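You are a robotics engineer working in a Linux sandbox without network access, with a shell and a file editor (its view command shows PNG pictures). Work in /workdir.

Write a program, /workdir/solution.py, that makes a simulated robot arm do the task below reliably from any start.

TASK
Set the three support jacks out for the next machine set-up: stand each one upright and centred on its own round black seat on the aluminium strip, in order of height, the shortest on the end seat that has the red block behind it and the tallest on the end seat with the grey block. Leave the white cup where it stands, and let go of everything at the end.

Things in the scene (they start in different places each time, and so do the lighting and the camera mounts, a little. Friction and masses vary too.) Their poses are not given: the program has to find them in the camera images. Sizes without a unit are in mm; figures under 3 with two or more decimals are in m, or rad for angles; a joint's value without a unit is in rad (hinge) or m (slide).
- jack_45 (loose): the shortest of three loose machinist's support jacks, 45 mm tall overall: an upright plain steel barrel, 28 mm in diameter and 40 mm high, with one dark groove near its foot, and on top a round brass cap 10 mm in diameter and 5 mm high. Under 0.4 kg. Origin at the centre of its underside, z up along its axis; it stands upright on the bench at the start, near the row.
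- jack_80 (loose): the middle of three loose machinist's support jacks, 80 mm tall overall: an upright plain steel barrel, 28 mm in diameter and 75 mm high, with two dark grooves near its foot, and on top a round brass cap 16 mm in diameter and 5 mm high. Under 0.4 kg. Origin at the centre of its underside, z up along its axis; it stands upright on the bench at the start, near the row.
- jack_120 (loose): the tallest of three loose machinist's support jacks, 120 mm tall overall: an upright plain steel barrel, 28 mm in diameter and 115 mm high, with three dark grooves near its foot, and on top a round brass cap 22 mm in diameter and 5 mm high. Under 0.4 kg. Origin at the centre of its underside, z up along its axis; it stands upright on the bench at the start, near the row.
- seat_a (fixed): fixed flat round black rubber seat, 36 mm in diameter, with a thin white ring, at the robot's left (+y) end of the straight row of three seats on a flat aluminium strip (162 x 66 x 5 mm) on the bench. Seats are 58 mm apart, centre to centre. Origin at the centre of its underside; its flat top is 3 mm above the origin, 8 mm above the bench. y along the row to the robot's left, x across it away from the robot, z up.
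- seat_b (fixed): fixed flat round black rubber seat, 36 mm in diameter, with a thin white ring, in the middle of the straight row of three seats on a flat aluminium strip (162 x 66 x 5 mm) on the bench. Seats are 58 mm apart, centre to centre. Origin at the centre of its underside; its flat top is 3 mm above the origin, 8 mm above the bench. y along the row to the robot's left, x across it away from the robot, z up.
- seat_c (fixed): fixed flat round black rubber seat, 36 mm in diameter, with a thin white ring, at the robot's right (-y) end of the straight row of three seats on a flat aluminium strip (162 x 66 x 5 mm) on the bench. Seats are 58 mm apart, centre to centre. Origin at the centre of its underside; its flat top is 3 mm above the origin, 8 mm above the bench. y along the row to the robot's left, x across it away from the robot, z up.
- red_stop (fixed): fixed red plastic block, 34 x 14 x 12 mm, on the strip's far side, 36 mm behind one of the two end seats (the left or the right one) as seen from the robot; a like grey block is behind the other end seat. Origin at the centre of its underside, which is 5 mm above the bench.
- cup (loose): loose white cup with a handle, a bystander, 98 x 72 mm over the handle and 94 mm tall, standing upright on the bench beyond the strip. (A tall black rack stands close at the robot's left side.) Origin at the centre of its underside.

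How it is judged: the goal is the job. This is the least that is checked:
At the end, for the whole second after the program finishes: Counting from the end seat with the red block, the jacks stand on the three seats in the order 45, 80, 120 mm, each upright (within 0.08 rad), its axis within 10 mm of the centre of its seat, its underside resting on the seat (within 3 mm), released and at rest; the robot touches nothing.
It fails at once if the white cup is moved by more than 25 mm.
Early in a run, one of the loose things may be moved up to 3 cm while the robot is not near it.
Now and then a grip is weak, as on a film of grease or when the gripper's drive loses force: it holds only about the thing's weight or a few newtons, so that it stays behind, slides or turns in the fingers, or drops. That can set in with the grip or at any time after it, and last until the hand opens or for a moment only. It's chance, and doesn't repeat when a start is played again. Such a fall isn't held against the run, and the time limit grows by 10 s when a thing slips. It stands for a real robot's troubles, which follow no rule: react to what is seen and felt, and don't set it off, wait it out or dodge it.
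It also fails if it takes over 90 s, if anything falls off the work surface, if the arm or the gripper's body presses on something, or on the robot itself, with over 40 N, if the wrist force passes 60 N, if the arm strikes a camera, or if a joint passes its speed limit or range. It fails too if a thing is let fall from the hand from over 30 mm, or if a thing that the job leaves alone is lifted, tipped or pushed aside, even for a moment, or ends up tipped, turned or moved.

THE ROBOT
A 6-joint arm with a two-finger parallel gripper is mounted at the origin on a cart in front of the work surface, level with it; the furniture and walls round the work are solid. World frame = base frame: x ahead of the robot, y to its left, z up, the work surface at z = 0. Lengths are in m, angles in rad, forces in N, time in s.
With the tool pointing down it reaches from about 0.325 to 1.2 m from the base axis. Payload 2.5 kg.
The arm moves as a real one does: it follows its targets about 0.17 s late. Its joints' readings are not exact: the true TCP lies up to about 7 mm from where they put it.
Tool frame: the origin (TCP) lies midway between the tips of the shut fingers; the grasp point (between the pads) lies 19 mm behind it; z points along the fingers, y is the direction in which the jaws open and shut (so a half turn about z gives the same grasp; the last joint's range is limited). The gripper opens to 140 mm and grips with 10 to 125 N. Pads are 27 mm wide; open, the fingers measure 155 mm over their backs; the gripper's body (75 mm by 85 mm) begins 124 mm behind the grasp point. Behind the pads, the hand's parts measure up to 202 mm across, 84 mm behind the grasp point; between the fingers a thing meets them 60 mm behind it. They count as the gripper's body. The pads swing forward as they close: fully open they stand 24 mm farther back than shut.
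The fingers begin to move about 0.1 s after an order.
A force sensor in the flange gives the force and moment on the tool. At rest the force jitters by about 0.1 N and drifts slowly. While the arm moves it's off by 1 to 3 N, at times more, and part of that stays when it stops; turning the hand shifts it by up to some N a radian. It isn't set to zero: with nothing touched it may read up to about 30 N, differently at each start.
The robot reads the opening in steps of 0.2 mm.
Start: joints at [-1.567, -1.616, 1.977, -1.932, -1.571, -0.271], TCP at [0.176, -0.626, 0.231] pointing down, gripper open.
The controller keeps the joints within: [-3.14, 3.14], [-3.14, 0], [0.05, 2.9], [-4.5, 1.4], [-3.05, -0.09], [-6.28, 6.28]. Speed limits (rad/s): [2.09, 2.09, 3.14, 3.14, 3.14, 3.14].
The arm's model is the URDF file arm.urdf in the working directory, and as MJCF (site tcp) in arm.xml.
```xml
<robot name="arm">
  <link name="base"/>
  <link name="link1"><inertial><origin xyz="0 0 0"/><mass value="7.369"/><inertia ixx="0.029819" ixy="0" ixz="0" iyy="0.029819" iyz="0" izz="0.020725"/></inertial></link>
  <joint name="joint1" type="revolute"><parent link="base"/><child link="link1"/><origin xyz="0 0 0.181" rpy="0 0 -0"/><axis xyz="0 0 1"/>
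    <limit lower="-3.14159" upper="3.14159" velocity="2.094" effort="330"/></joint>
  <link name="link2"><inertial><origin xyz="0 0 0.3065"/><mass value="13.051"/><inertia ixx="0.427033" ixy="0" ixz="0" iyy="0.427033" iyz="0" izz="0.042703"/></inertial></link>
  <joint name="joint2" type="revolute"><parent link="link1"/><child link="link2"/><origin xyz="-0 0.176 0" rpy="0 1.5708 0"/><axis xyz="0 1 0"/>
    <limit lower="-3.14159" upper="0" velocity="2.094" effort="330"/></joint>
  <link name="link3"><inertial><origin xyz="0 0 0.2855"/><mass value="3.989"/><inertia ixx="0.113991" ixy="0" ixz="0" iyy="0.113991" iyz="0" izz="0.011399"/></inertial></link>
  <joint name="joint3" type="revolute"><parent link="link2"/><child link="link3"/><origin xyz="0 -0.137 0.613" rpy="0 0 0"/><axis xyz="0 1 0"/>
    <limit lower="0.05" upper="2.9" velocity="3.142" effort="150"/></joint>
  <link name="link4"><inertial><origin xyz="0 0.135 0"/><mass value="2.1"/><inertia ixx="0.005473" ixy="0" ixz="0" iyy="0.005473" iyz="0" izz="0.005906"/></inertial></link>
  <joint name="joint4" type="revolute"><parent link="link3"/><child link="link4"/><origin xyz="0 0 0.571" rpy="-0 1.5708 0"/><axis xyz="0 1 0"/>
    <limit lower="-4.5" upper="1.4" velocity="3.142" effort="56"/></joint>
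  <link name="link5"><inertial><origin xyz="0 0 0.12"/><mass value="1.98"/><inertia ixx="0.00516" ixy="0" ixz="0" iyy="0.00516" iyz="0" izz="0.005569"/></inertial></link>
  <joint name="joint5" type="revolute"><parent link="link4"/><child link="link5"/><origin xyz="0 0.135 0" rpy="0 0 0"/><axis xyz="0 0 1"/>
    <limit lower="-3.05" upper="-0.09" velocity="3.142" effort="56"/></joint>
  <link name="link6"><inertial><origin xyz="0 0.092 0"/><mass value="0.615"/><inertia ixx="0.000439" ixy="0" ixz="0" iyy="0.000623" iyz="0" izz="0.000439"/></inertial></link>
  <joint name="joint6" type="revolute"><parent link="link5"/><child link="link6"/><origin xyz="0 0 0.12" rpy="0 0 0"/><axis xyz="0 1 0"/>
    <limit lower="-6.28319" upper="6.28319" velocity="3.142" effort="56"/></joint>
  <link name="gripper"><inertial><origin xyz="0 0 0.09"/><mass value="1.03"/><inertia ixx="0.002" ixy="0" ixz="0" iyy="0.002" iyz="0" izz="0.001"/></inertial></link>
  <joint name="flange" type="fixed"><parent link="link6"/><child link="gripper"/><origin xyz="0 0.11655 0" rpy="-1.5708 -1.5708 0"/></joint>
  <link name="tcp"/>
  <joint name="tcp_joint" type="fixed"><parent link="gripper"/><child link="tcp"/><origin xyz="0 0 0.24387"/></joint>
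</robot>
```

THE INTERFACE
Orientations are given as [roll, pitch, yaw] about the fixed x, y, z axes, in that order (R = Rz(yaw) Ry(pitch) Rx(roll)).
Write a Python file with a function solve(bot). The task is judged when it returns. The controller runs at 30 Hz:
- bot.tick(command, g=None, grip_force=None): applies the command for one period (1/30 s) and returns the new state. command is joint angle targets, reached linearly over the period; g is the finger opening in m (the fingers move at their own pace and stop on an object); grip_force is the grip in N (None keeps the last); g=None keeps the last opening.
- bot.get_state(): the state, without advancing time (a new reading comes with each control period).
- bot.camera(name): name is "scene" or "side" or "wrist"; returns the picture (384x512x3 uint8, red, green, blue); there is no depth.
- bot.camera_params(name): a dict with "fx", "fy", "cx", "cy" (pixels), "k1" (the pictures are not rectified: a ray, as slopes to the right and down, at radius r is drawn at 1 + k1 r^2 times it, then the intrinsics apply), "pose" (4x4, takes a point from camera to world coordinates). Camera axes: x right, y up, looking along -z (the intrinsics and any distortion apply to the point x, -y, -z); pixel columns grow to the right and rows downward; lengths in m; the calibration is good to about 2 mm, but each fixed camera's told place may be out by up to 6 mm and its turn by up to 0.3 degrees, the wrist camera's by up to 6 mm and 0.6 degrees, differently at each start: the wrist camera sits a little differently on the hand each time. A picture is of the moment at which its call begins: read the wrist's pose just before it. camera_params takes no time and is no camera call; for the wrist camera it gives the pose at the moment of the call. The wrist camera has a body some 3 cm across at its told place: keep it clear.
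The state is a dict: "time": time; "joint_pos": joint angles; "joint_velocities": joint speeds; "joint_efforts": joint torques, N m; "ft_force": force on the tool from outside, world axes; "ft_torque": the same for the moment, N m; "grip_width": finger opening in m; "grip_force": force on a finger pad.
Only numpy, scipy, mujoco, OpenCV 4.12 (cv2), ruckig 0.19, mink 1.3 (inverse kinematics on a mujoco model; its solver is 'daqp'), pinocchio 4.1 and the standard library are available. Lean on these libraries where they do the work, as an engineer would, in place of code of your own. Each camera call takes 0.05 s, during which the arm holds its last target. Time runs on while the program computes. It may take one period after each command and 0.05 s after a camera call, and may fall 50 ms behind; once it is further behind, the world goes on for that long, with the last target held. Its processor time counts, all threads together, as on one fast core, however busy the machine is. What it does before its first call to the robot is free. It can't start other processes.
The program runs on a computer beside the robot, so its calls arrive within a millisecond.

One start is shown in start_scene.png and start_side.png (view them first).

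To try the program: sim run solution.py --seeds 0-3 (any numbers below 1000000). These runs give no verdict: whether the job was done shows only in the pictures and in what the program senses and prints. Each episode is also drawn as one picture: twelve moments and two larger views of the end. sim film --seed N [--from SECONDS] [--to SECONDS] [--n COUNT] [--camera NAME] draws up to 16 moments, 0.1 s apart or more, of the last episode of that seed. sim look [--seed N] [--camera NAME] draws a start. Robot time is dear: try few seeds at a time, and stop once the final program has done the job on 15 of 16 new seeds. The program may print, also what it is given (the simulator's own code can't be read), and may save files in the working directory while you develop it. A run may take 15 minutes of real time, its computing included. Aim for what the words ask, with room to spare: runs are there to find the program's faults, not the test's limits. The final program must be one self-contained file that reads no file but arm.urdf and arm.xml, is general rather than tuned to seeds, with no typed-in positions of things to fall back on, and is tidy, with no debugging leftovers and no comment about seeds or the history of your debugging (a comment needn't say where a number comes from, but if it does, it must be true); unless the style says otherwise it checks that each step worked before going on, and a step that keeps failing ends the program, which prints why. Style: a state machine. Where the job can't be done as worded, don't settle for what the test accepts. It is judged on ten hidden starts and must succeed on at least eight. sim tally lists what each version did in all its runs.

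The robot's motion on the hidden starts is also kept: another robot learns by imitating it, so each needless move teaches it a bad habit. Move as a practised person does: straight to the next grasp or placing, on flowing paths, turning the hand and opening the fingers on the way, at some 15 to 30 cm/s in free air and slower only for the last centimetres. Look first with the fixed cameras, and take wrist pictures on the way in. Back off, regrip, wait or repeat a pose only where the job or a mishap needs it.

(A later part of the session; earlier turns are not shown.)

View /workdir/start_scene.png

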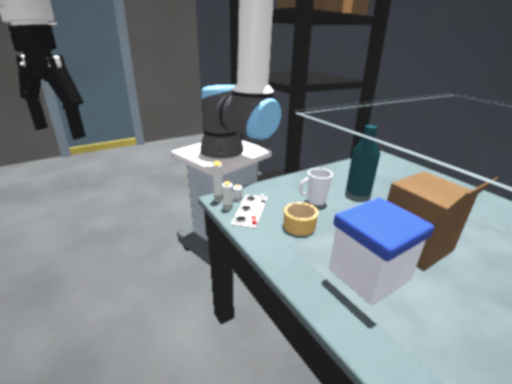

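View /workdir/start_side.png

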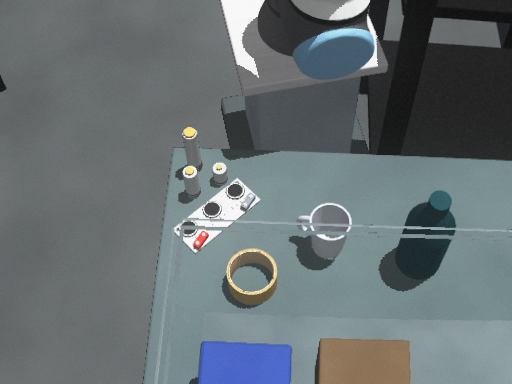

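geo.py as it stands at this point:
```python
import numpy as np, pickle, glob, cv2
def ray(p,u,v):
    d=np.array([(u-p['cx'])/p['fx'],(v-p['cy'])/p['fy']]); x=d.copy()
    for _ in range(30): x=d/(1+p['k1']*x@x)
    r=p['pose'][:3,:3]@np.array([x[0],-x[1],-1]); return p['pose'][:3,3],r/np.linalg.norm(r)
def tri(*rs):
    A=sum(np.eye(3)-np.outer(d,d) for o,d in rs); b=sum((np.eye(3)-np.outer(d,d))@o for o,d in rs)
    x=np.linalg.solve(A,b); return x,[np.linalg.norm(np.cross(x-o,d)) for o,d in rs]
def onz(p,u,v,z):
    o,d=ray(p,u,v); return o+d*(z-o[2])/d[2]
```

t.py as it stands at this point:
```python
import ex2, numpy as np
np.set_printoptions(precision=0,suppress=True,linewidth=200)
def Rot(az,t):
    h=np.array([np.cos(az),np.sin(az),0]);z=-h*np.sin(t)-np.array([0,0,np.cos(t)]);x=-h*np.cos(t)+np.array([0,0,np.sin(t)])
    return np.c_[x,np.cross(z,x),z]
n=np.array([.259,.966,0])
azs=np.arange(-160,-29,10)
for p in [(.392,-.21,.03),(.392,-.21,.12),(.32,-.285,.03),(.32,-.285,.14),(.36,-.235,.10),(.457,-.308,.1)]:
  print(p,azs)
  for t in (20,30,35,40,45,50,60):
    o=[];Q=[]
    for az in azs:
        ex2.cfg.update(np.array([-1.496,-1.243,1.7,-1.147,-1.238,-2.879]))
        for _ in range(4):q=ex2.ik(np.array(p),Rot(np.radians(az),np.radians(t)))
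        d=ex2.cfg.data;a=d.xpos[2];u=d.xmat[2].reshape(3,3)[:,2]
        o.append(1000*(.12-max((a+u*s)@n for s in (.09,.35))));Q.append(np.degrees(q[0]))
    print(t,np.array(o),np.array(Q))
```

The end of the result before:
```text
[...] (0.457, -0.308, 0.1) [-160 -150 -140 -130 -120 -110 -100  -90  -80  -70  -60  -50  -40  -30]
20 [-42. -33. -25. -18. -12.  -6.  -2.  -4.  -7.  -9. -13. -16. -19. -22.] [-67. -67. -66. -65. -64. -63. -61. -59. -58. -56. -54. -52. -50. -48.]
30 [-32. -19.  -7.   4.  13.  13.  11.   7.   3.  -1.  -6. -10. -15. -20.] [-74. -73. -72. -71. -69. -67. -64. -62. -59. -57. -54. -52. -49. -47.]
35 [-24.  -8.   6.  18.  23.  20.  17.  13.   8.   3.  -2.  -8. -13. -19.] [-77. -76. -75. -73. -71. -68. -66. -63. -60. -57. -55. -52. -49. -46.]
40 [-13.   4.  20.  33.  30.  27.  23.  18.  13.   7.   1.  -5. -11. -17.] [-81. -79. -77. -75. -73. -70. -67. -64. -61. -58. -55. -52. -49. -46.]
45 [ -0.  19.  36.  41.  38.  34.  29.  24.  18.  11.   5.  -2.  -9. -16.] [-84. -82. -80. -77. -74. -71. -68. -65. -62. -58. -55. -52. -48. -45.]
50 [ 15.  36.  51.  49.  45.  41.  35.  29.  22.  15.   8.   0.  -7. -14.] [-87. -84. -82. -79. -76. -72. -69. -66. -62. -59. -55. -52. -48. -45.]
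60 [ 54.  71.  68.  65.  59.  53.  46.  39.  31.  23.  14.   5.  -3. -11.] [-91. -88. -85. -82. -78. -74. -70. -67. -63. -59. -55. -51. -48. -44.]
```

```bash
cd /workdir; cat > ex3.py <<'E'
import numpy as np, pickle, time, mujoco, mink
from scipy.spatial.transform import Rotation as Ro
m=mujoco.MjModel.from_xml_path('arm.xml'); cfg=mink.Configuration(m)
task=mink.FrameTask('tcp','site',1.,1.)
def Rot(az,t,r): return Ro.from_euler('ZYZ',[az,t+np.pi,r]).as_matrix()
def ik(p):
    task.set_target(mink.SE3.from_rotation_and_translation(mink.SO3.from_matrix(Rot(*p[3:])),p[:3]))
    for _ in range(2): cfg.integrate_inplace(mink.solve_ik(cfg,[task],1.,'daqp',1e-9),1.)
    return cfg.q.copy()
D=np.radians
WP=[([.29,-.39,.15,D(-120),D(60),0],2.4,.14),([.29,-.39,.15,D(-120),D(60),0],.6,.05),([.31,-.37,.09,D(-100),D(60),0],.8,.05),([.38,-.39,.07,D(-135),D(60),0],1,.028),([.36,-.29,.16,D(-120),D(60),0],1.2,.05)]
def start(q):
    cfg.update(q);T=cfg.get_transform_frame_to_world('tcp','site').as_matrix()
    M=Rot(D(-120),0,0).T@T[:3,:3]
    return np.r_[T[:3,3],D(-120),0,np.arctan2(M[1,0],M[0,0])]
def solve(bot):
    cur=start(bot.get_state()['joint_pos']); L=[];P=[]
    def snap(names,tag):
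        for n in names: P.append(dict(tag=tag,n=n,s=bot.get_state(),p=bot.camera_params(n),im=bot.camera(n)))
    def go(p,T,g=None,every=0):
        nonlocal cur
        n=int(T*30);p=np.array(p)
        for i in range(1,n+1):
            u=i/n;u=u**3*(10-15*u+6*u*u);c=cur+(p-cur)*u
            if every: c[2]+=.0*np.sin(np.pi*u)
            t0=time.process_time();q=ik(c);dt=time.process_time()-t0
            L.append((c,q,bot.tick(q,g),dt))
            if every and i%every==0: snap(['wrist'],'mv')
        cur=p
    snap(['side','scene','wrist'],'start')
    for k,(p,T,g) in enumerate(WP):
        if k==4: go(cur+[0,0,.09,0,0,0],.8)
        go(p,T,g,12 if k in(0,3) else 0); go(cur,.4); snap(['side','wrist'],'h%d'%k)
    pickle.dump((L,P),open('data/ex3_%d.pkl'%(time.time()*1000),'wb'))
if __name__=='__main__':
    np.set_printoptions(precision=3,suppress=True,linewidth=200)
    cur=start(np.array([-1.567, -1.616, 1.977, -1.932, -1.571, -0.271]));print(cur,Rot(D(-120),D(60),0));n=np.array([.259,.966,0])
    for p,T,g in WP:
        for u in np.linspace(0,1,9):
            for _ in range(3):q=ik(cur+(p-cur)*u)
            d=cfg.data;a=d.xpos[2];v=d.xmat[2].reshape(3,3)[:,2]
            cam=d.site_xpos[0]+d.site_xmat[0].reshape(3,3)@[.075,-.025,-.224]
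            fa=d.xpos[3]+np.linspace(0,.571,30)[:,None]*d.xmat[3].reshape(3,3)[:,2]
            print(q,round(.12-max((a+v*s)@n for s in (.09,.35,.6)),3),np.linalg.norm(fa-cam,axis=1).min().round(3))
        cur=np.array(p)
E
python ex3.py
```

```text
[ 0.176 -0.626  0.231 -2.094  0.     2.343] [[ 0.25   0.866  0.433]
 [ 0.433 -0.5    0.75 ]
 [ 0.866  0.    -0.5  ]]
[-1.567 -1.616  1.977 -1.932 -1.571 -0.271] 0.048 0.292
[-1.582 -1.6    1.961 -1.817 -1.507 -0.582] 0.059 0.297
[-1.595 -1.579  1.951 -1.711 -1.447 -0.9  ] 0.074 0.297
[-1.608 -1.553  1.946 -1.613 -1.391 -1.222] 0.082 0.293
[-1.618 -1.522  1.948 -1.522 -1.339 -1.549] 0.087 0.283
[-1.625 -1.487  1.955 -1.439 -1.292 -1.881] 0.091 0.27
[-1.631 -1.447  1.968 -1.362 -1.249 -2.216] 0.096 0.255
[-1.633 -1.402  1.986 -1.292 -1.21  -2.555] 0.1 0.24
[-1.632 -1.351  2.007 -1.229 -1.174 -2.897] 0.104 0.226
[-1.632 -1.351  2.007 -1.229 -1.174 -2.897] 0.104 0.226
[-1.632 -1.351  2.007 -1.229 -1.174 -2.897] 0.104 0.226
[-1.632 -1.351  2.007 -1.229 -1.174 -2.897] 0.104 0.226
[-1.632 -1.351  2.007 -1.229 -1.174 -2.897] 0.104 0.226
[-1.632 -1.351  2.007 -1.229 -1.174 -2.897] 0.104 0.226
[-1.632 -1.351  2.007 -1.229 -1.174 -2.897] 0.104 0.226
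[-1.632 -1.351  2.007 -1.229 -1.174 -2.897] 0.104 0.226
[-1.632 -1.351  2.007 -1.229 -1.174 -2.897] 0.104 0.226
[-1.632 -1.351  2.007 -1.229 -1.174 -2.897] 0.104 0.226
[-1.632 -1.351  2.007 -1.229 -1.174 -2.897] 0.104 0.226
[-1.61  -1.333  1.999 -1.234 -1.192 -2.91 ] 0.102 0.225
[-1.587 -1.314  1.99  -1.24  -1.21  -2.922] 0.099 0.223
[-1.565 -1.296  1.982 -1.245 -1.228 -2.934] 0.097 0.221
[-1.542 -1.278  1.974 -1.251 -1.246 -2.946] 0.094 0.219
[-1.52  -1.261  1.966 -1.257 -1.264 -2.958] 0.092 0.217
[-1.497 -1.244  1.958 -1.263 -1.282 -2.969] 0.089 0.215
[-1.475 -1.227  1.95  -1.269 -1.3   -2.981] 0.087 0.213
[-1.452 -1.21   1.942 -1.275 -1.318 -2.992] 0.084 0.211
[-1.452 -1.21   1.942 -1.275 -1.318 -2.992] 0.084 0.211
[-1.473 -1.218  1.961 -1.294 -1.27  -2.962] 0.087 0.216
[-1.492 -1.227  1.982 -1.316 -1.222 -2.93 ] 0.09 0.221
[-1.512 -1.238  2.006 -1.341 -1.174 -2.897] 0.092 0.226
[-1.53  -1.25   2.033 -1.37  -1.125 -2.862] 0.095 0.231
[-1.548 -1.264  2.062 -1.402 -1.077 -2.825] 0.097 0.236
[-1.565 -1.279  2.094 -1.438 -1.028 -2.786] 0.098 0.241
[-1.58  -1.296  2.129 -1.479 -0.979 -2.743] 0.1 0.246
[-1.595 -1.314  2.166 -1.525 -0.931 -2.697] 0.101 0.251
[-1.595 -1.314  2.166 -1.525 -0.931 -2.697] 0.101 0.251
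[-1.587 -1.335  2.164 -1.491 -0.95  -2.716] 0.098 0.249
[-1.579 -1.357  2.163 -1.457 -0.969 -2.734] 0.094 0.247
[-1.57  -1.378  2.161 -1.424 -0.988 -2.752] 0.091 0.245
[-1.561 -1.4    2.159 -1.392 -1.007 -2.768] 0.087 0.243
[-1.551 -1.421  2.157 -1.361 -1.026 -2.784] 0.084 0.241
[-1.54  -1.442  2.155 -1.329 -1.044 -2.799] 0.08 0.24
[-1.529 -1.463  2.152 -1.299 -1.062 -2.813] 0.077 0.238
[-1.518 -1.484  2.15  -1.269 -1.079 -2.827] 0.073 0.236
```

```bash
cd /workdir; sim run ex3.py --seeds 2,3,6; python -c "
from geo import *
L,P=pickle.load(open(sorted(glob.glob('data/ex3*'))[0],'rb'))
print([(p['tag'],p['n'],round(p['s']['time'],2)) for p in P])
W=[p['im'][...,::-1] for p in P if p['n']=='wrist']+[p['im'][...,::-1] for p in P if p['n']=='side'][-2:]
W=W[:16]
cv2.imwrite('a.png',np.vstack([np.hstack(W[i:i+4]) for i in (0,4,8,12)]))
"
```

View /workdir/a.png

```text
seed 2: ran (11.15 s)
  peaks (forces smoothed over 0.04 s; joint_speed as a share of its limit): {'wrist_N': 1.2, 'joint_speed': 0.62}
seed 3: ran (11.15 s)
  peaks (forces smoothed over 0.04 s; joint_speed as a share of its limit): {'wrist_N': 1.2, 'joint_speed': 0.62}
seed 6: ran (11.15 s)
  peaks (forces smoothed over 0.04 s; joint_speed as a share of its limit): {'wrist_N': 1.2, 'joint_speed': 0.62}
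seed 2 drawn, picture: /workdir/pics/film_9_2.png
seed 3 drawn, picture: /workdir/pics/film_9_3.png
seed 6 drawn, picture: /workdir/pics/film_9_6.png
3 run
[('start', 'side', 0.0), ('start', 'scene', 0.05), ('start', 'wrist', 0.1), ('mv', 'wrist', 0.55), ('mv', 'wrist', 1.0), ('mv', 'wrist', 1.45), ('mv', 'wrist', 1.9), ('mv', 'wrist', 2.35), ('mv', 'wrist', 2.8), ('h0', 'side', 3.25), ('h0', 'wrist', 3.3), ('h1', 'side', 4.35), ('h1', 'wrist', 4.4), ('h2', 'side', 5.65), ('h2', 'wrist', 5.7), ('mv', 'wrist', 6.15), ('mv', 'wrist', 6.6), ('h3', 'side', 7.25), ('h3', 'wrist', 7.3), ('h4', 'side', 9.75), ('h4', 'wrist', 9.8)]
```

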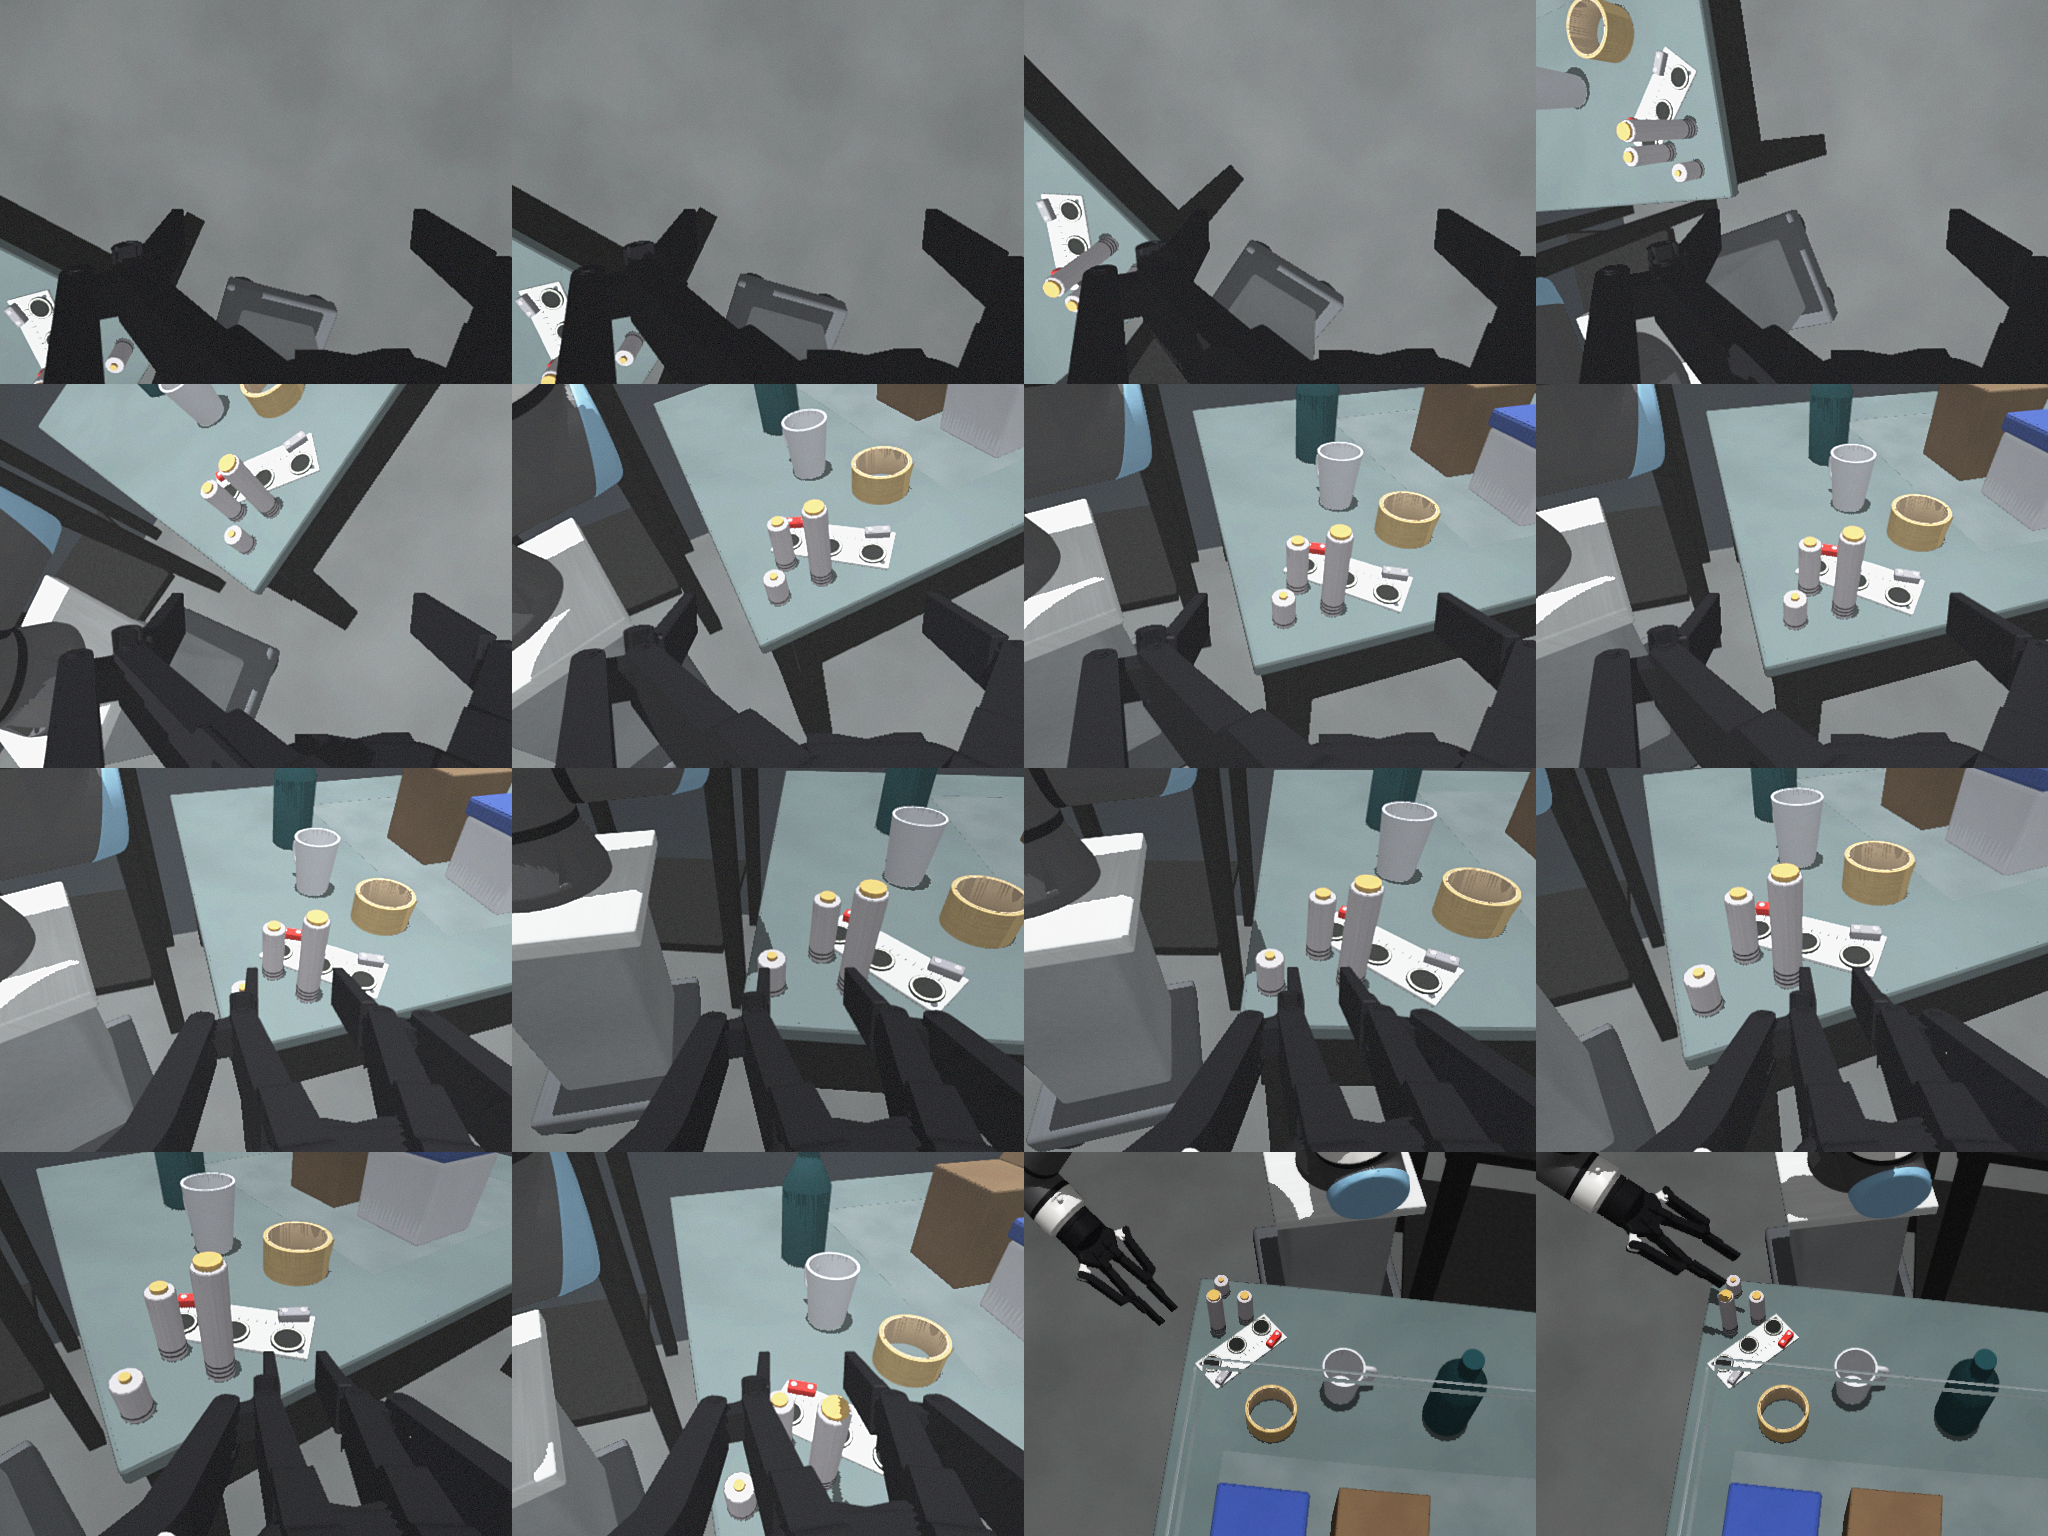

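```bash
cd /workdir; cat > t.py <<'E'
from geo import *
import ex3
np.set_printoptions(precision=2,suppress=True,linewidth=200)
rows=[]
for f in sorted(glob.glob('data/ex3*')):
    L,P=pickle.load(open(f,'rb'))
    rows.append(np.hstack([cv2.resize(P[0]['im'][105:255,150:300,::-1],None,fx=4,fy=4,interpolation=0),cv2.resize(P[-3]['im'][80:230,120:320,::-1],None,fx=4,fy=4,interpolation=0),cv2.resize(P[2]['im'][190:290,140:200,::-1],None,fx=6,fy=6,interpolation=0),cv2.resize(P[2]['im'][190:290,390:460,::-1],None,fx=6,fy=6,interpolation=0)]))
cv2.imwrite('a.png',np.vstack(rows))
t=np.array([l[2]['time'] for l in L]);qc=np.array([l[1] for l in L]);q=np.array([l[2]['joint_pos'] for l in L]);F=np.array([l[2]['ft_force'] for l in L]);M=np.array([l[2]['ft_torque'] for l in L])
print('ik ms',np.mean([l[3] for l in L])*1e3)
for i in range(0,len(L),3): print(round(t[i],2),(qc[i]-q[i])*1000,F[i]-F[0],M[i]-M[0],L[i][2]['grip_width'])
from scipy.optimize import least_squares
tt=np.arange(0,t[-1],.001)
def sim(p,j):
    tk=np.ravel(np.c_[t-1/30+1e-6,t]);qk=np.ravel(np.c_[np.r_[qc[0,j],qc[:-1,j]],qc[:,j]])
    u=np.interp(tt-p[0],tk,qk)-qk[0]
    from scipy.signal import lfilter
    for tau in p[1:]: a=np.exp(-.001/tau);u=lfilter([1-a],[1,-a],u)
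    return np.interp(t,tt,u)+qk[0]
for j in range(6):
    r=least_squares(lambda p:sim(p,j)-q[:,j],[.05,.08,.03],bounds=([0,1e-3,1e-3],1),diff_step=1e-2);print(j,r.x*1000,np.abs(r.fun).max())
E
python t.py
```

View /workdir/a.png

```text
ik ms 0.25996350757575676
0.18 [-0.   -0.01  0.02 -0.02  0.05 -0.06] [0. 0. 0.] [0. 0. 0.] 0.13992
0.28 [-0.17  0.15 -0.19  1.43  0.8  -3.72] [-0.14  0.28 -0.6 ] [ 0.   -0.01  0.01] 0.13992
0.38 [ -0.79   0.7   -1.     6.5    3.63 -17.1 ] [-0.11  0.13 -0.14] [-0.   -0.01  0.01] 0.13992
0.48 [ -2.     1.72  -2.35  15.61   8.68 -40.8 ] [ 0.38  0.28 -0.36] [-0.02  0.    0.  ] 0.13992
0.63 [ -2.7    2.55  -3.05  21.01  11.71 -55.69] [ 0.3   0.91 -0.51] [-0.01  0.02  0.01] 0.13992
0.73 [  -4.87    4.97   -5.26   37.71   21.12 -101.9 ] [-0.01 -0.72 -0.16] [-0.06  0.04  0.01] 0.13992
0.83 [  -6.97    8.     -6.98   53.62   30.11 -148.34] [-0.23 -0.9   0.46] [-0.09  0.08  0.  ] 0.13992
0.93 [  -8.73   11.38   -7.89   67.01   37.83 -191.46] [-0.55 -0.63  0.05] [-0.14  0.12  0.  ] 0.13992
1.08 [  -7.33   11.3    -5.56   56.64   32.14 -169.09] [ 0.61 -0.4  -0.61] [-0.21  0.22  0.02] 0.13992
1.18 [  -9.66   17.5    -5.71   76.15   43.28 -237.54] [-0.72 -0.55 -0.12] [-0.32  0.29 -0.02] 0.13992
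1.28 [ -10.92   23.23   -4.24   87.87   49.94 -286.61] [ 0.1  -1.12  0.61] [-0.4   0.38 -0.02] 0.13992
1.38 [ -10.93   27.8    -1.56   92.12   52.26 -315.8 ] [ 0.2   0.36 -0.78] [-0.5   0.5  -0.04] 0.13992
1.53 [  -7.1    22.98    1.66   65.22   36.95 -238.09] [ 0.19  1.77 -2.39] [-0.69  0.69 -0.03] 0.13992
1.63 [  -7.45   30.56    5.21   76.24   43.02 -294.75] [-0.33  0.24  0.87] [-0.79  0.77 -0.08] 0.13992
1.73 [  -6.74   35.5     8.81   78.3    44.01 -318.97] [-0.9   1.    0.58] [-0.9   0.89 -0.08] 0.13992
1.83 [  -5.24   37.19   11.37   73.22   41.08 -314.89] [0.06 1.   0.08] [-1.02  1.02 -0.09] 0.13992
1.98 [  -2.33   26.04    9.24   45.38   25.52 -207.98] [-1.94  2.46 -0.87] [-1.26  1.2  -0.09] 0.13992
2.08 [  -1.51   29.83   11.62   46.97   26.35 -226.78] [-1.58  1.11  1.11] [-1.26  1.23 -0.13] 0.13992
2.18 [  -0.71   29.76   12.27   42.89   24.08 -215.8 ] [-1.41  2.94  0.83] [-1.35  1.3  -0.13] 0.13992
2.28 [  -0.01   26.12   11.03   35.05   19.78 -183.18] [-0.99  0.93  0.42] [-1.44  1.36 -0.12] 0.13992
2.43 [  0.29  14.16   5.98  17.85  10.12 -96.96] [-2.85  1.64 -0.67] [-1.55  1.45 -0.13] 0.13992
2.53 [  0.39  12.     5.16  14.57   8.25 -81.02] [-2.51  1.51  0.43] [-1.52  1.45 -0.14] 0.13992
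2.63 [  0.36   8.32   3.6    9.78   5.58 -55.28] [-2.03  0.61  0.41] [-1.56  1.46 -0.14] 0.13992
2.73 [  0.21   4.29   1.81   5.01   2.86 -28.66] [-1.57  1.55 -0.45] [-1.58  1.47 -0.14] 0.13992
2.88 [ 0.05  0.85  0.32  1.07  0.62 -6.16] [-2.9   1.67  0.02] [-1.57  1.48 -0.15] 0.13992
2.98 [ 0.02  0.22  0.08  0.33  0.2  -1.93] [-2.84  0.98  0.  ] [-1.57  1.48 -0.15] 0.13992
3.08 [ 0.01  0.09  0.01  0.11  0.06 -0.59] [-2.48  0.89  0.39] [-1.57  1.48 -0.15] 0.13992
3.18 [-0.    0.02  0.    0.06  0.02 -0.18] [-2.4   1.08  0.28] [-1.57  1.48 -0.15] 0.13992
3.38 [-0.01 -0.02 -0.01 -0.02  0.   -0.02] [-2.41  0.67  0.35] [-1.58  1.48 -0.15] 0.13992
3.48 [-0.01  0.    0.02 -0.02 -0.01  0.01] [-2.04  1.43  0.17] [-1.57  1.48 -0.16] 0.134145
3.58 [ 0.01 -0.    0.01  0.01  0.01  0.02] [-2.52  0.82 -0.11] [-1.58  1.48 -0.16] 0.109395
3.68 [-0.01 -0.03  0.01 -0.01 -0.   -0.  ] [-2.51  0.7   0.49] [-1.59  1.48 -0.15] 0.084315
3.78 [ 0.02 -0.01 -0.01  0.   -0.    0.01] [-2.47  1.01  0.2 ] [-1.59  1.48 -0.15] 0.0594
3.88 [ 0.02  0.02 -0.01 -0.    0.01 -0.01] [-2.5   0.83  0.55] [-1.59  1.48 -0.15] 0.049995
3.98 [ 0.   -0.03 -0.   -0.01  0.   -0.  ] [-2.49  0.81  0.6 ] [-1.58  1.48 -0.15] 0.049995
4.08 [ 0.01 -0.01 -0.01 -0.01 -0.02  0.01] [-2.33  0.65  0.37] [-1.58  1.48 -0.15] 0.049995
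4.18 [ 0.02 -0.03  0.02  0.02 -0.02  0.02] [-2.25  0.9   0.61] [-1.58  1.49 -0.15] 0.049995
4.28 [ 0.01  0.02 -0.01 -0.01  0.01 -0.  ] [-2.16  0.85  0.61] [-1.59  1.48 -0.15] 0.049995
4.48 [ 0.13  0.11 -0.05 -0.04 -0.09 -0.08] [-2.52  0.74  0.53] [-1.58  1.48 -0.15] 0.049995
4.58 [ 6.15  5.22 -2.39 -1.49 -4.84 -3.43] [-2.56  1.1   1.01] [-1.57  1.48 -0.13] 0.049995
4.68 [ 23.49  19.76  -9.    -5.72 -18.75 -12.97] [-3.36  0.65  1.58] [-1.54  1.48 -0.08] 0.049995
4.78 [ 45.06  37.16 -16.95 -11.04 -35.86 -24.39] [-3.23  1.51  1.33] [-1.54  1.46 -0.05] 0.049995
4.88 [ 60.63  48.54 -22.21 -15.09 -48.25 -32.1 ] [-2.47  0.68  1.88] [-1.62  1.37 -0.06] 0.049995
4.98 [ 63.25  49.1  -22.46 -16.08 -50.44 -32.83] [-2.94  0.59 -1.01] [-1.75  1.24 -0.13] 0.049995
5.08 [ 51.56  38.97 -17.85 -13.41 -41.33 -26.42] [-1.8   0.88 -1.01] [-1.87  1.09 -0.21] 0.049995
5.18 [ 30.64  22.75 -10.52  -8.14 -24.76 -15.65] [-1.83  0.67 -0.95] [-1.95  0.95 -0.26] 0.049995
5.28 [11.88  8.78 -4.24 -3.27 -9.91 -6.22] [-1.93  1.06  0.35] [-1.97  0.88 -0.26] 0.049995
5.38 [ 3.62  2.64 -1.41 -1.06 -3.25 -2.04] [-2.7   1.08 -0.11] [-1.94  0.88 -0.21] 0.049995
5.48 [ 1.02  0.76 -0.43 -0.32 -1.   -0.61] [-2.86  1.58  0.56] [-1.92  0.88 -0.17] 0.049995
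5.58 [ 0.28  0.21 -0.12 -0.09 -0.31 -0.2 ] [-3.24  1.27  1.22] [-1.91  0.88 -0.17] 0.049995
5.78 [-0.03  0.    0.03 -0.06  0.08  0.08] [-3.    1.29  1.25] [-1.91  0.88 -0.16] 0.049995
5.88 [-2.97 -1.01  2.57 -2.69  7.07  4.36] [-2.58  0.81  0.82] [-1.91  0.87 -0.16] 0.044055
5.98 [-12.26  -4.33  10.88 -11.3   28.74  18.12] [-2.65  0.97  0.89] [-1.89  0.88 -0.17] 0.02805
6.08 [-25.   -10.34  24.77 -25.63  59.46  38.3 ] [-2.92  0.97  0.53] [-1.87  0.92 -0.17] 0.02805
6.23 [-27.02 -14.13  31.93 -33.2   66.55  44.78] [-2.95  0.99  0.14] [-1.84  1.13 -0.13] 0.02805
6.33 [-37.53 -24.49  53.27 -56.67  97.65  69.7 ] [-2.37  1.24  0.24] [-1.76  1.2  -0.18] 0.02805
6.43 [-39.66 -31.31  66.57 -72.98 108.98  83.4 ] [-2.55  0.82  0.4 ] [-1.68  1.37 -0.17] 0.02805
6.53 [-33.55 -31.32  65.69 -75.3   98.54  81.4 ] [-0.91  0.97  0.68] [-1.57  1.54 -0.13] 0.02805
6.68 [-15.29 -16.61  34.54 -41.96  48.68  43.43] [-3.08  2.35 -0.87] [-1.36  1.75 -0.09] 0.02805
6.78 [ -9.16 -10.7   22.37 -28.25  30.71  28.67] [-2.37  1.49  0.04] [-1.3   1.78 -0.12] 0.02805
6.88 [ -3.64  -4.37   9.12 -11.81  12.55  11.88] [-2.04  2.12  0.71] [-1.25  1.82 -0.1 ] 0.02805
6.98 [-1.15 -1.36  2.89 -3.88  4.12  3.91] [-2.5   1.85  0.76] [-1.24  1.83 -0.13] 0.02805
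7.08 [-0.36 -0.4   0.83 -1.21  1.28  1.23] [-3.05  1.95  0.68] [-1.23  1.83 -0.14] 0.02805
7.18 [-0.09 -0.09  0.25 -0.35  0.39  0.36] [-3.14  1.77  0.9 ] [-1.24  1.83 -0.14] 0.02805
7.38 [ 0.   -0.07 -0.02  0.09  0.03  0.03] [-2.67  1.75  0.57] [-1.23  1.83 -0.14] 0.02805
7.48 [ 0.   -4.58 -1.8   6.24  0.03  0.02] [-3.06  2.03  0.2 ] [-1.24  1.85 -0.15] 0.02805
7.58 [  0.03 -17.33  -7.03  24.05   0.04   0.  ] [-2.17  1.8  -0.15] [-1.3   1.9  -0.14] 0.02805
7.68 [  0.03 -32.32 -14.31  45.94   0.01  -0.01] [-2.28  0.68 -0.82] [-1.32  1.93 -0.13] 0.02805
7.78 [  0.05 -41.75 -20.62  61.64   0.03  -0.01] [-3.34  1.64 -1.39] [-1.29  1.91 -0.13] 0.02805
7.88 [  0.02 -41.57 -23.    64.07   0.01  -0.02] [-2.98  0.56  0.  ] [-1.24  1.85 -0.13] 0.02805
7.98 [ -0.   -32.47 -19.71  52.21  -0.02  -0.01] [-2.48  1.74  1.11] [-1.17  1.79 -0.13] 0.02805
8.08 [ -0.04 -18.71 -11.96  31.18  -0.04   0.03] [-2.65  2.07  1.65] [-1.13  1.74 -0.13] 0.02805
8.18 [-0.02 -7.1  -4.55 12.46 -0.04 -0.05] [-2.24  1.03  1.27] [-1.13  1.75 -0.13] 0.02805
8.28 [ 0.62 -2.57 -0.93  5.21 -1.75 -1.71] [-2.31  1.56  0.51] [-1.19  1.79 -0.15] 0.03399
8.38 [ 2.81 -2.62  1.36  5.91 -7.32 -7.24] [-2.39  1.18  0.53] [-1.23  1.83 -0.14] 0.04983
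8.48 [  6.43  -4.7    3.8   10.07 -15.77 -15.28] [-1.71  0.61  0.29] [-1.26  1.83 -0.16] 0.049995
8.58 [ 10.6   -7.45   6.48  14.62 -24.77 -23.49] [-2.17  0.72 -0.72] [-1.28  1.81 -0.16] 0.049995
8.68 [ 14.68 -10.02   9.03  17.75 -32.17 -29.58] [-1.89  1.07  0.23] [-1.33  1.78 -0.16] 0.049995
8.78 [ 17.88 -11.96  11.04  18.63 -36.36 -32.3 ] [-2.22  0.6   0.06] [-1.36  1.75 -0.15] 0.049995
8.88 [ 19.45 -12.71  11.99  17.4  -36.57 -31.46] [-2.58  0.96 -0.09] [-1.4   1.69 -0.14] 0.049995
8.98 [ 18.83 -12.05  11.58  14.62 -32.96 -27.52] [-2.61  0.87  0.84] [-1.45  1.63 -0.14] 0.049995
9.08 [ 15.96 -10.03   9.71  10.97 -26.25 -21.42] [-1.87  1.15 -0.04] [-1.48  1.58 -0.13] 0.049995
9.18 [ 11.26  -6.99   6.81   7.13 -17.82 -14.31] [-1.78  1.59 -0.38] [-1.51  1.53 -0.13] 0.049995
9.28 [ 6.09 -3.76  3.65  3.69 -9.48 -7.57] [-1.9   0.88  0.27] [-1.52  1.5  -0.13] 0.049995
9.38 [ 2.27 -1.38  1.35  1.38 -3.62 -2.87] [-3.01  1.33  0.66] [-1.55  1.48 -0.14] 0.049995
9.48 [ 0.66 -0.42  0.43  0.44 -1.17 -0.95] [-2.8   1.28  0.47] [-1.58  1.48 -0.15] 0.049995
9.58 [ 0.17 -0.14  0.12  0.16 -0.37 -0.28] [-2.35  0.85  0.46] [-1.58  1.48 -0.15] 0.049995
9.68 [ 0.04 -0.02  0.04  0.08 -0.12 -0.08] [-2.33  1.06  0.8 ] [-1.59  1.48 -0.15] 0.049995
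0 [43.39 73.89 49.63] 0.00010066499568806009
1 [44.87 73.34 48.7 ] 0.00014362234077225366
2 [47.29 79.39 40.18] 0.0002937994604215177
3 [44.04 85.16 37.8 ] 0.00013400411613817553
4 [43.42 84.69 38.85] 8.071072727422468e-05
5 [44.04 85.14 37.76] 0.0001200366005362774
```

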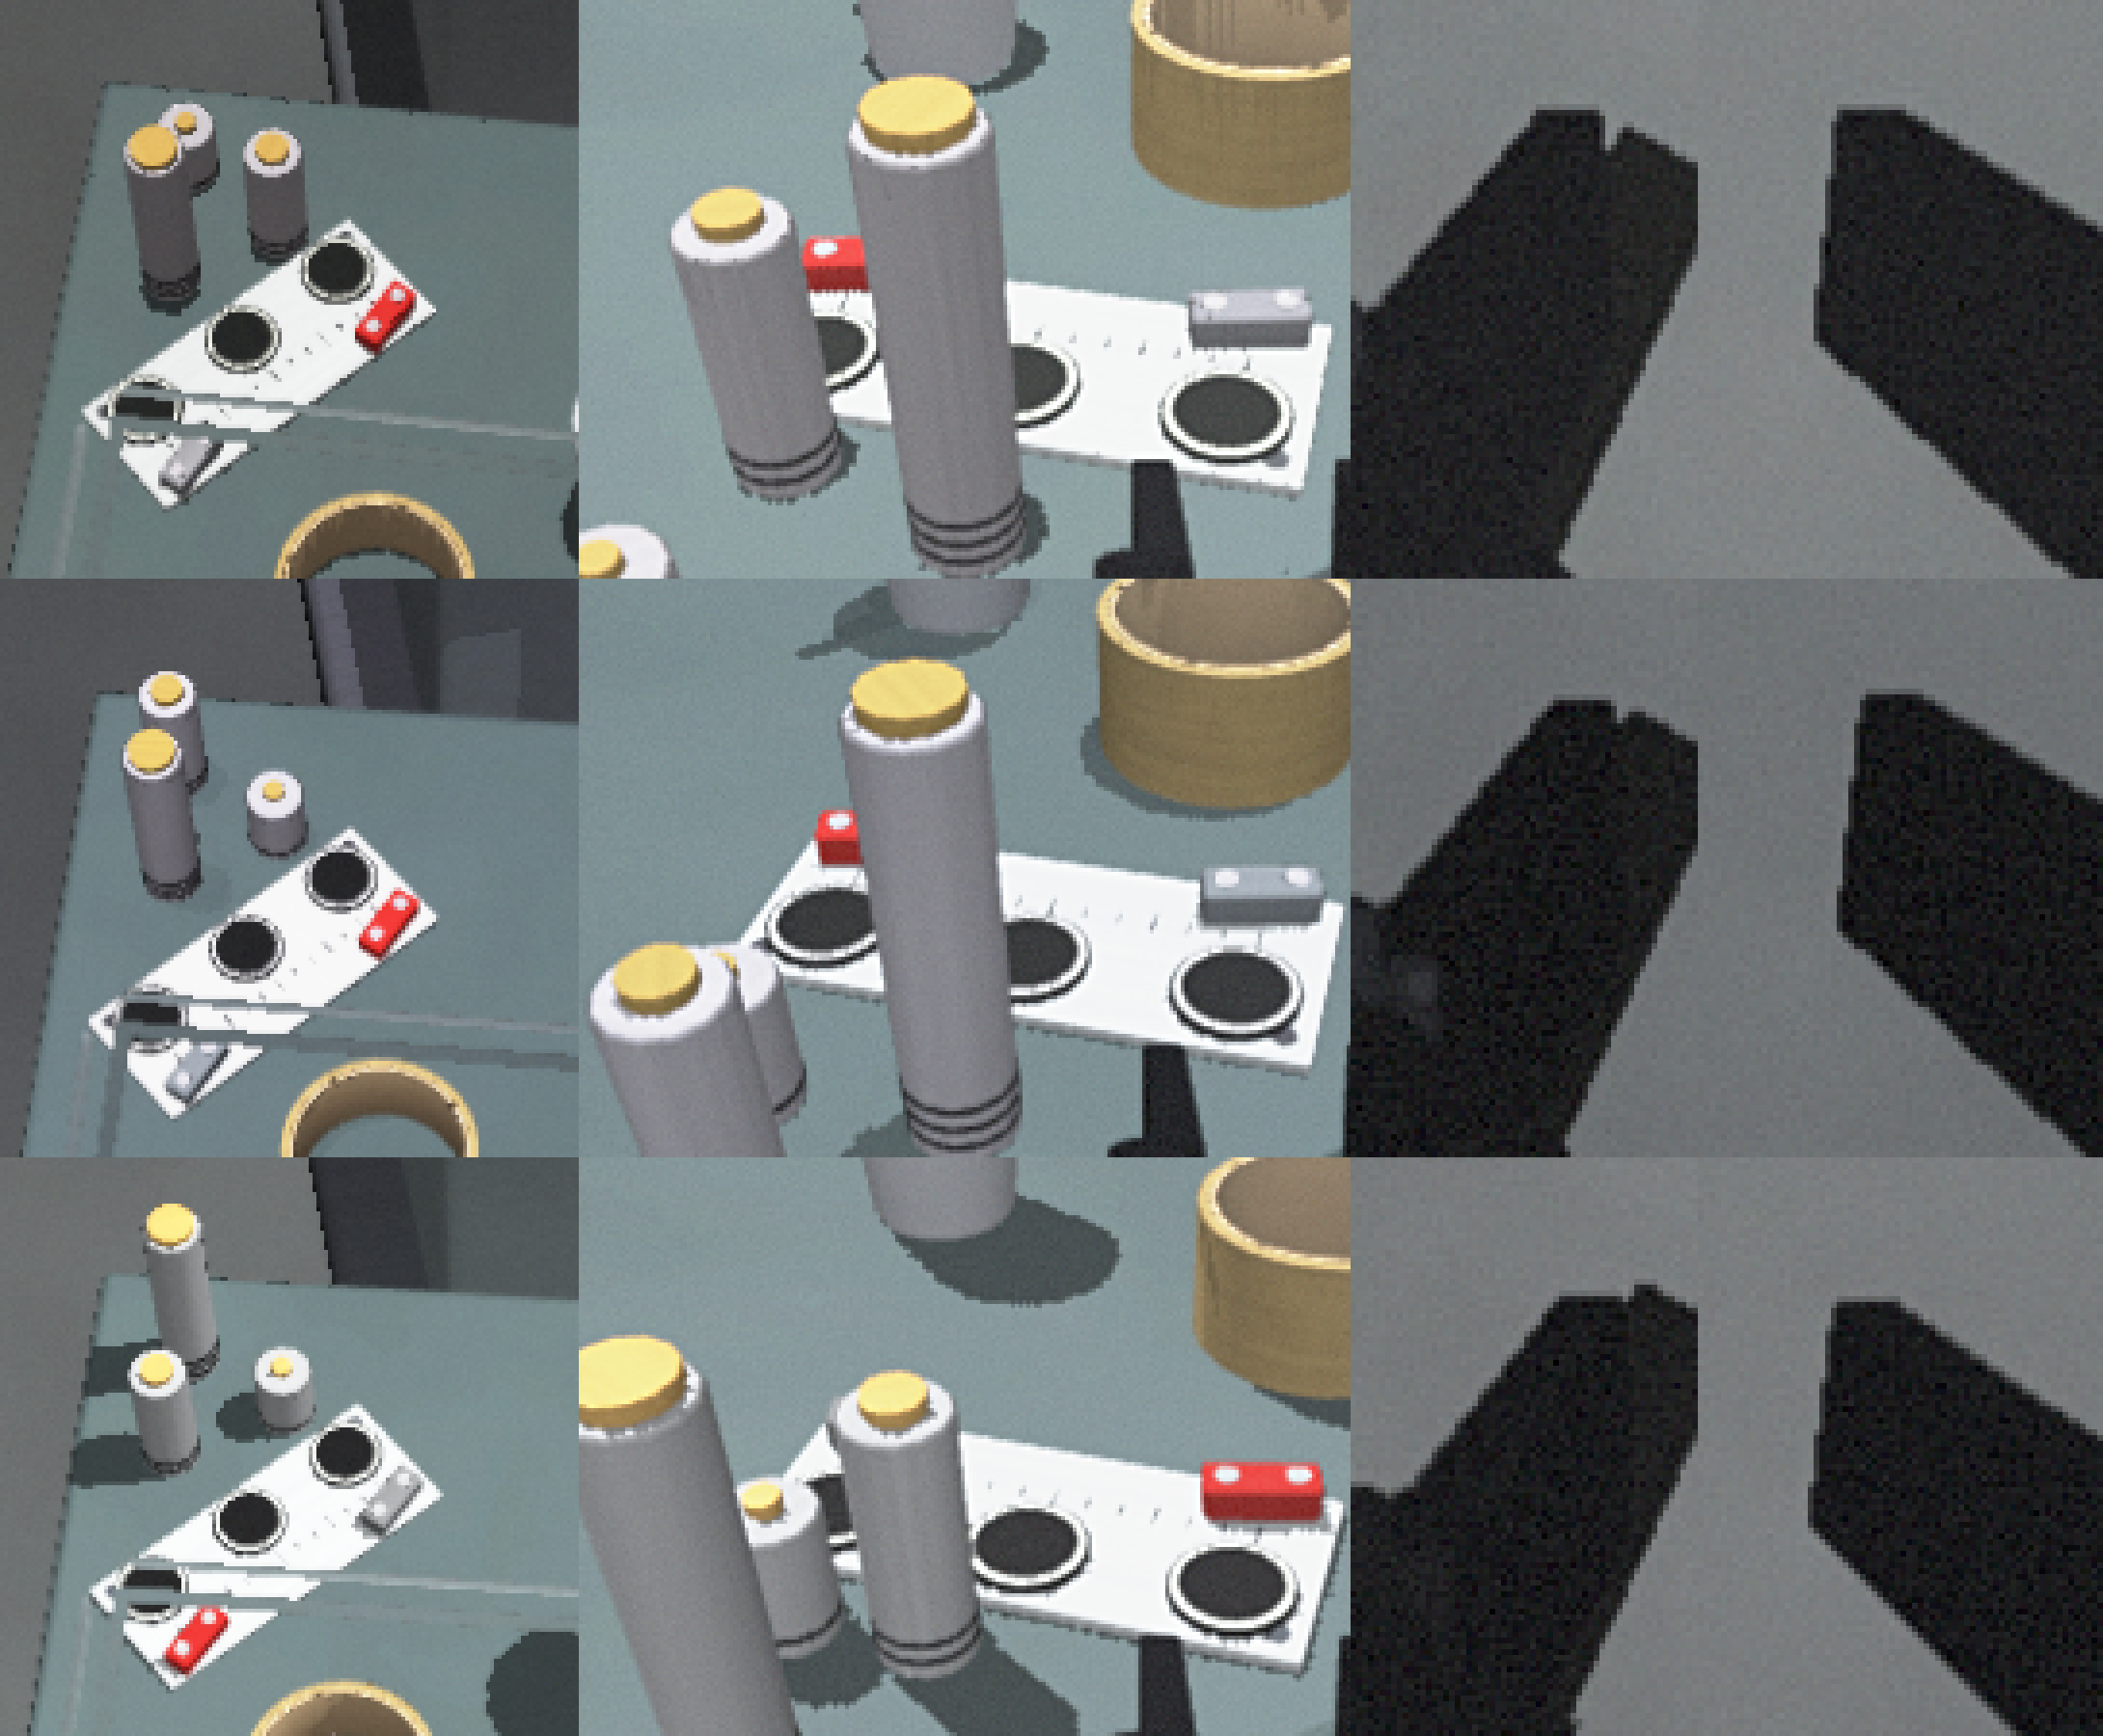

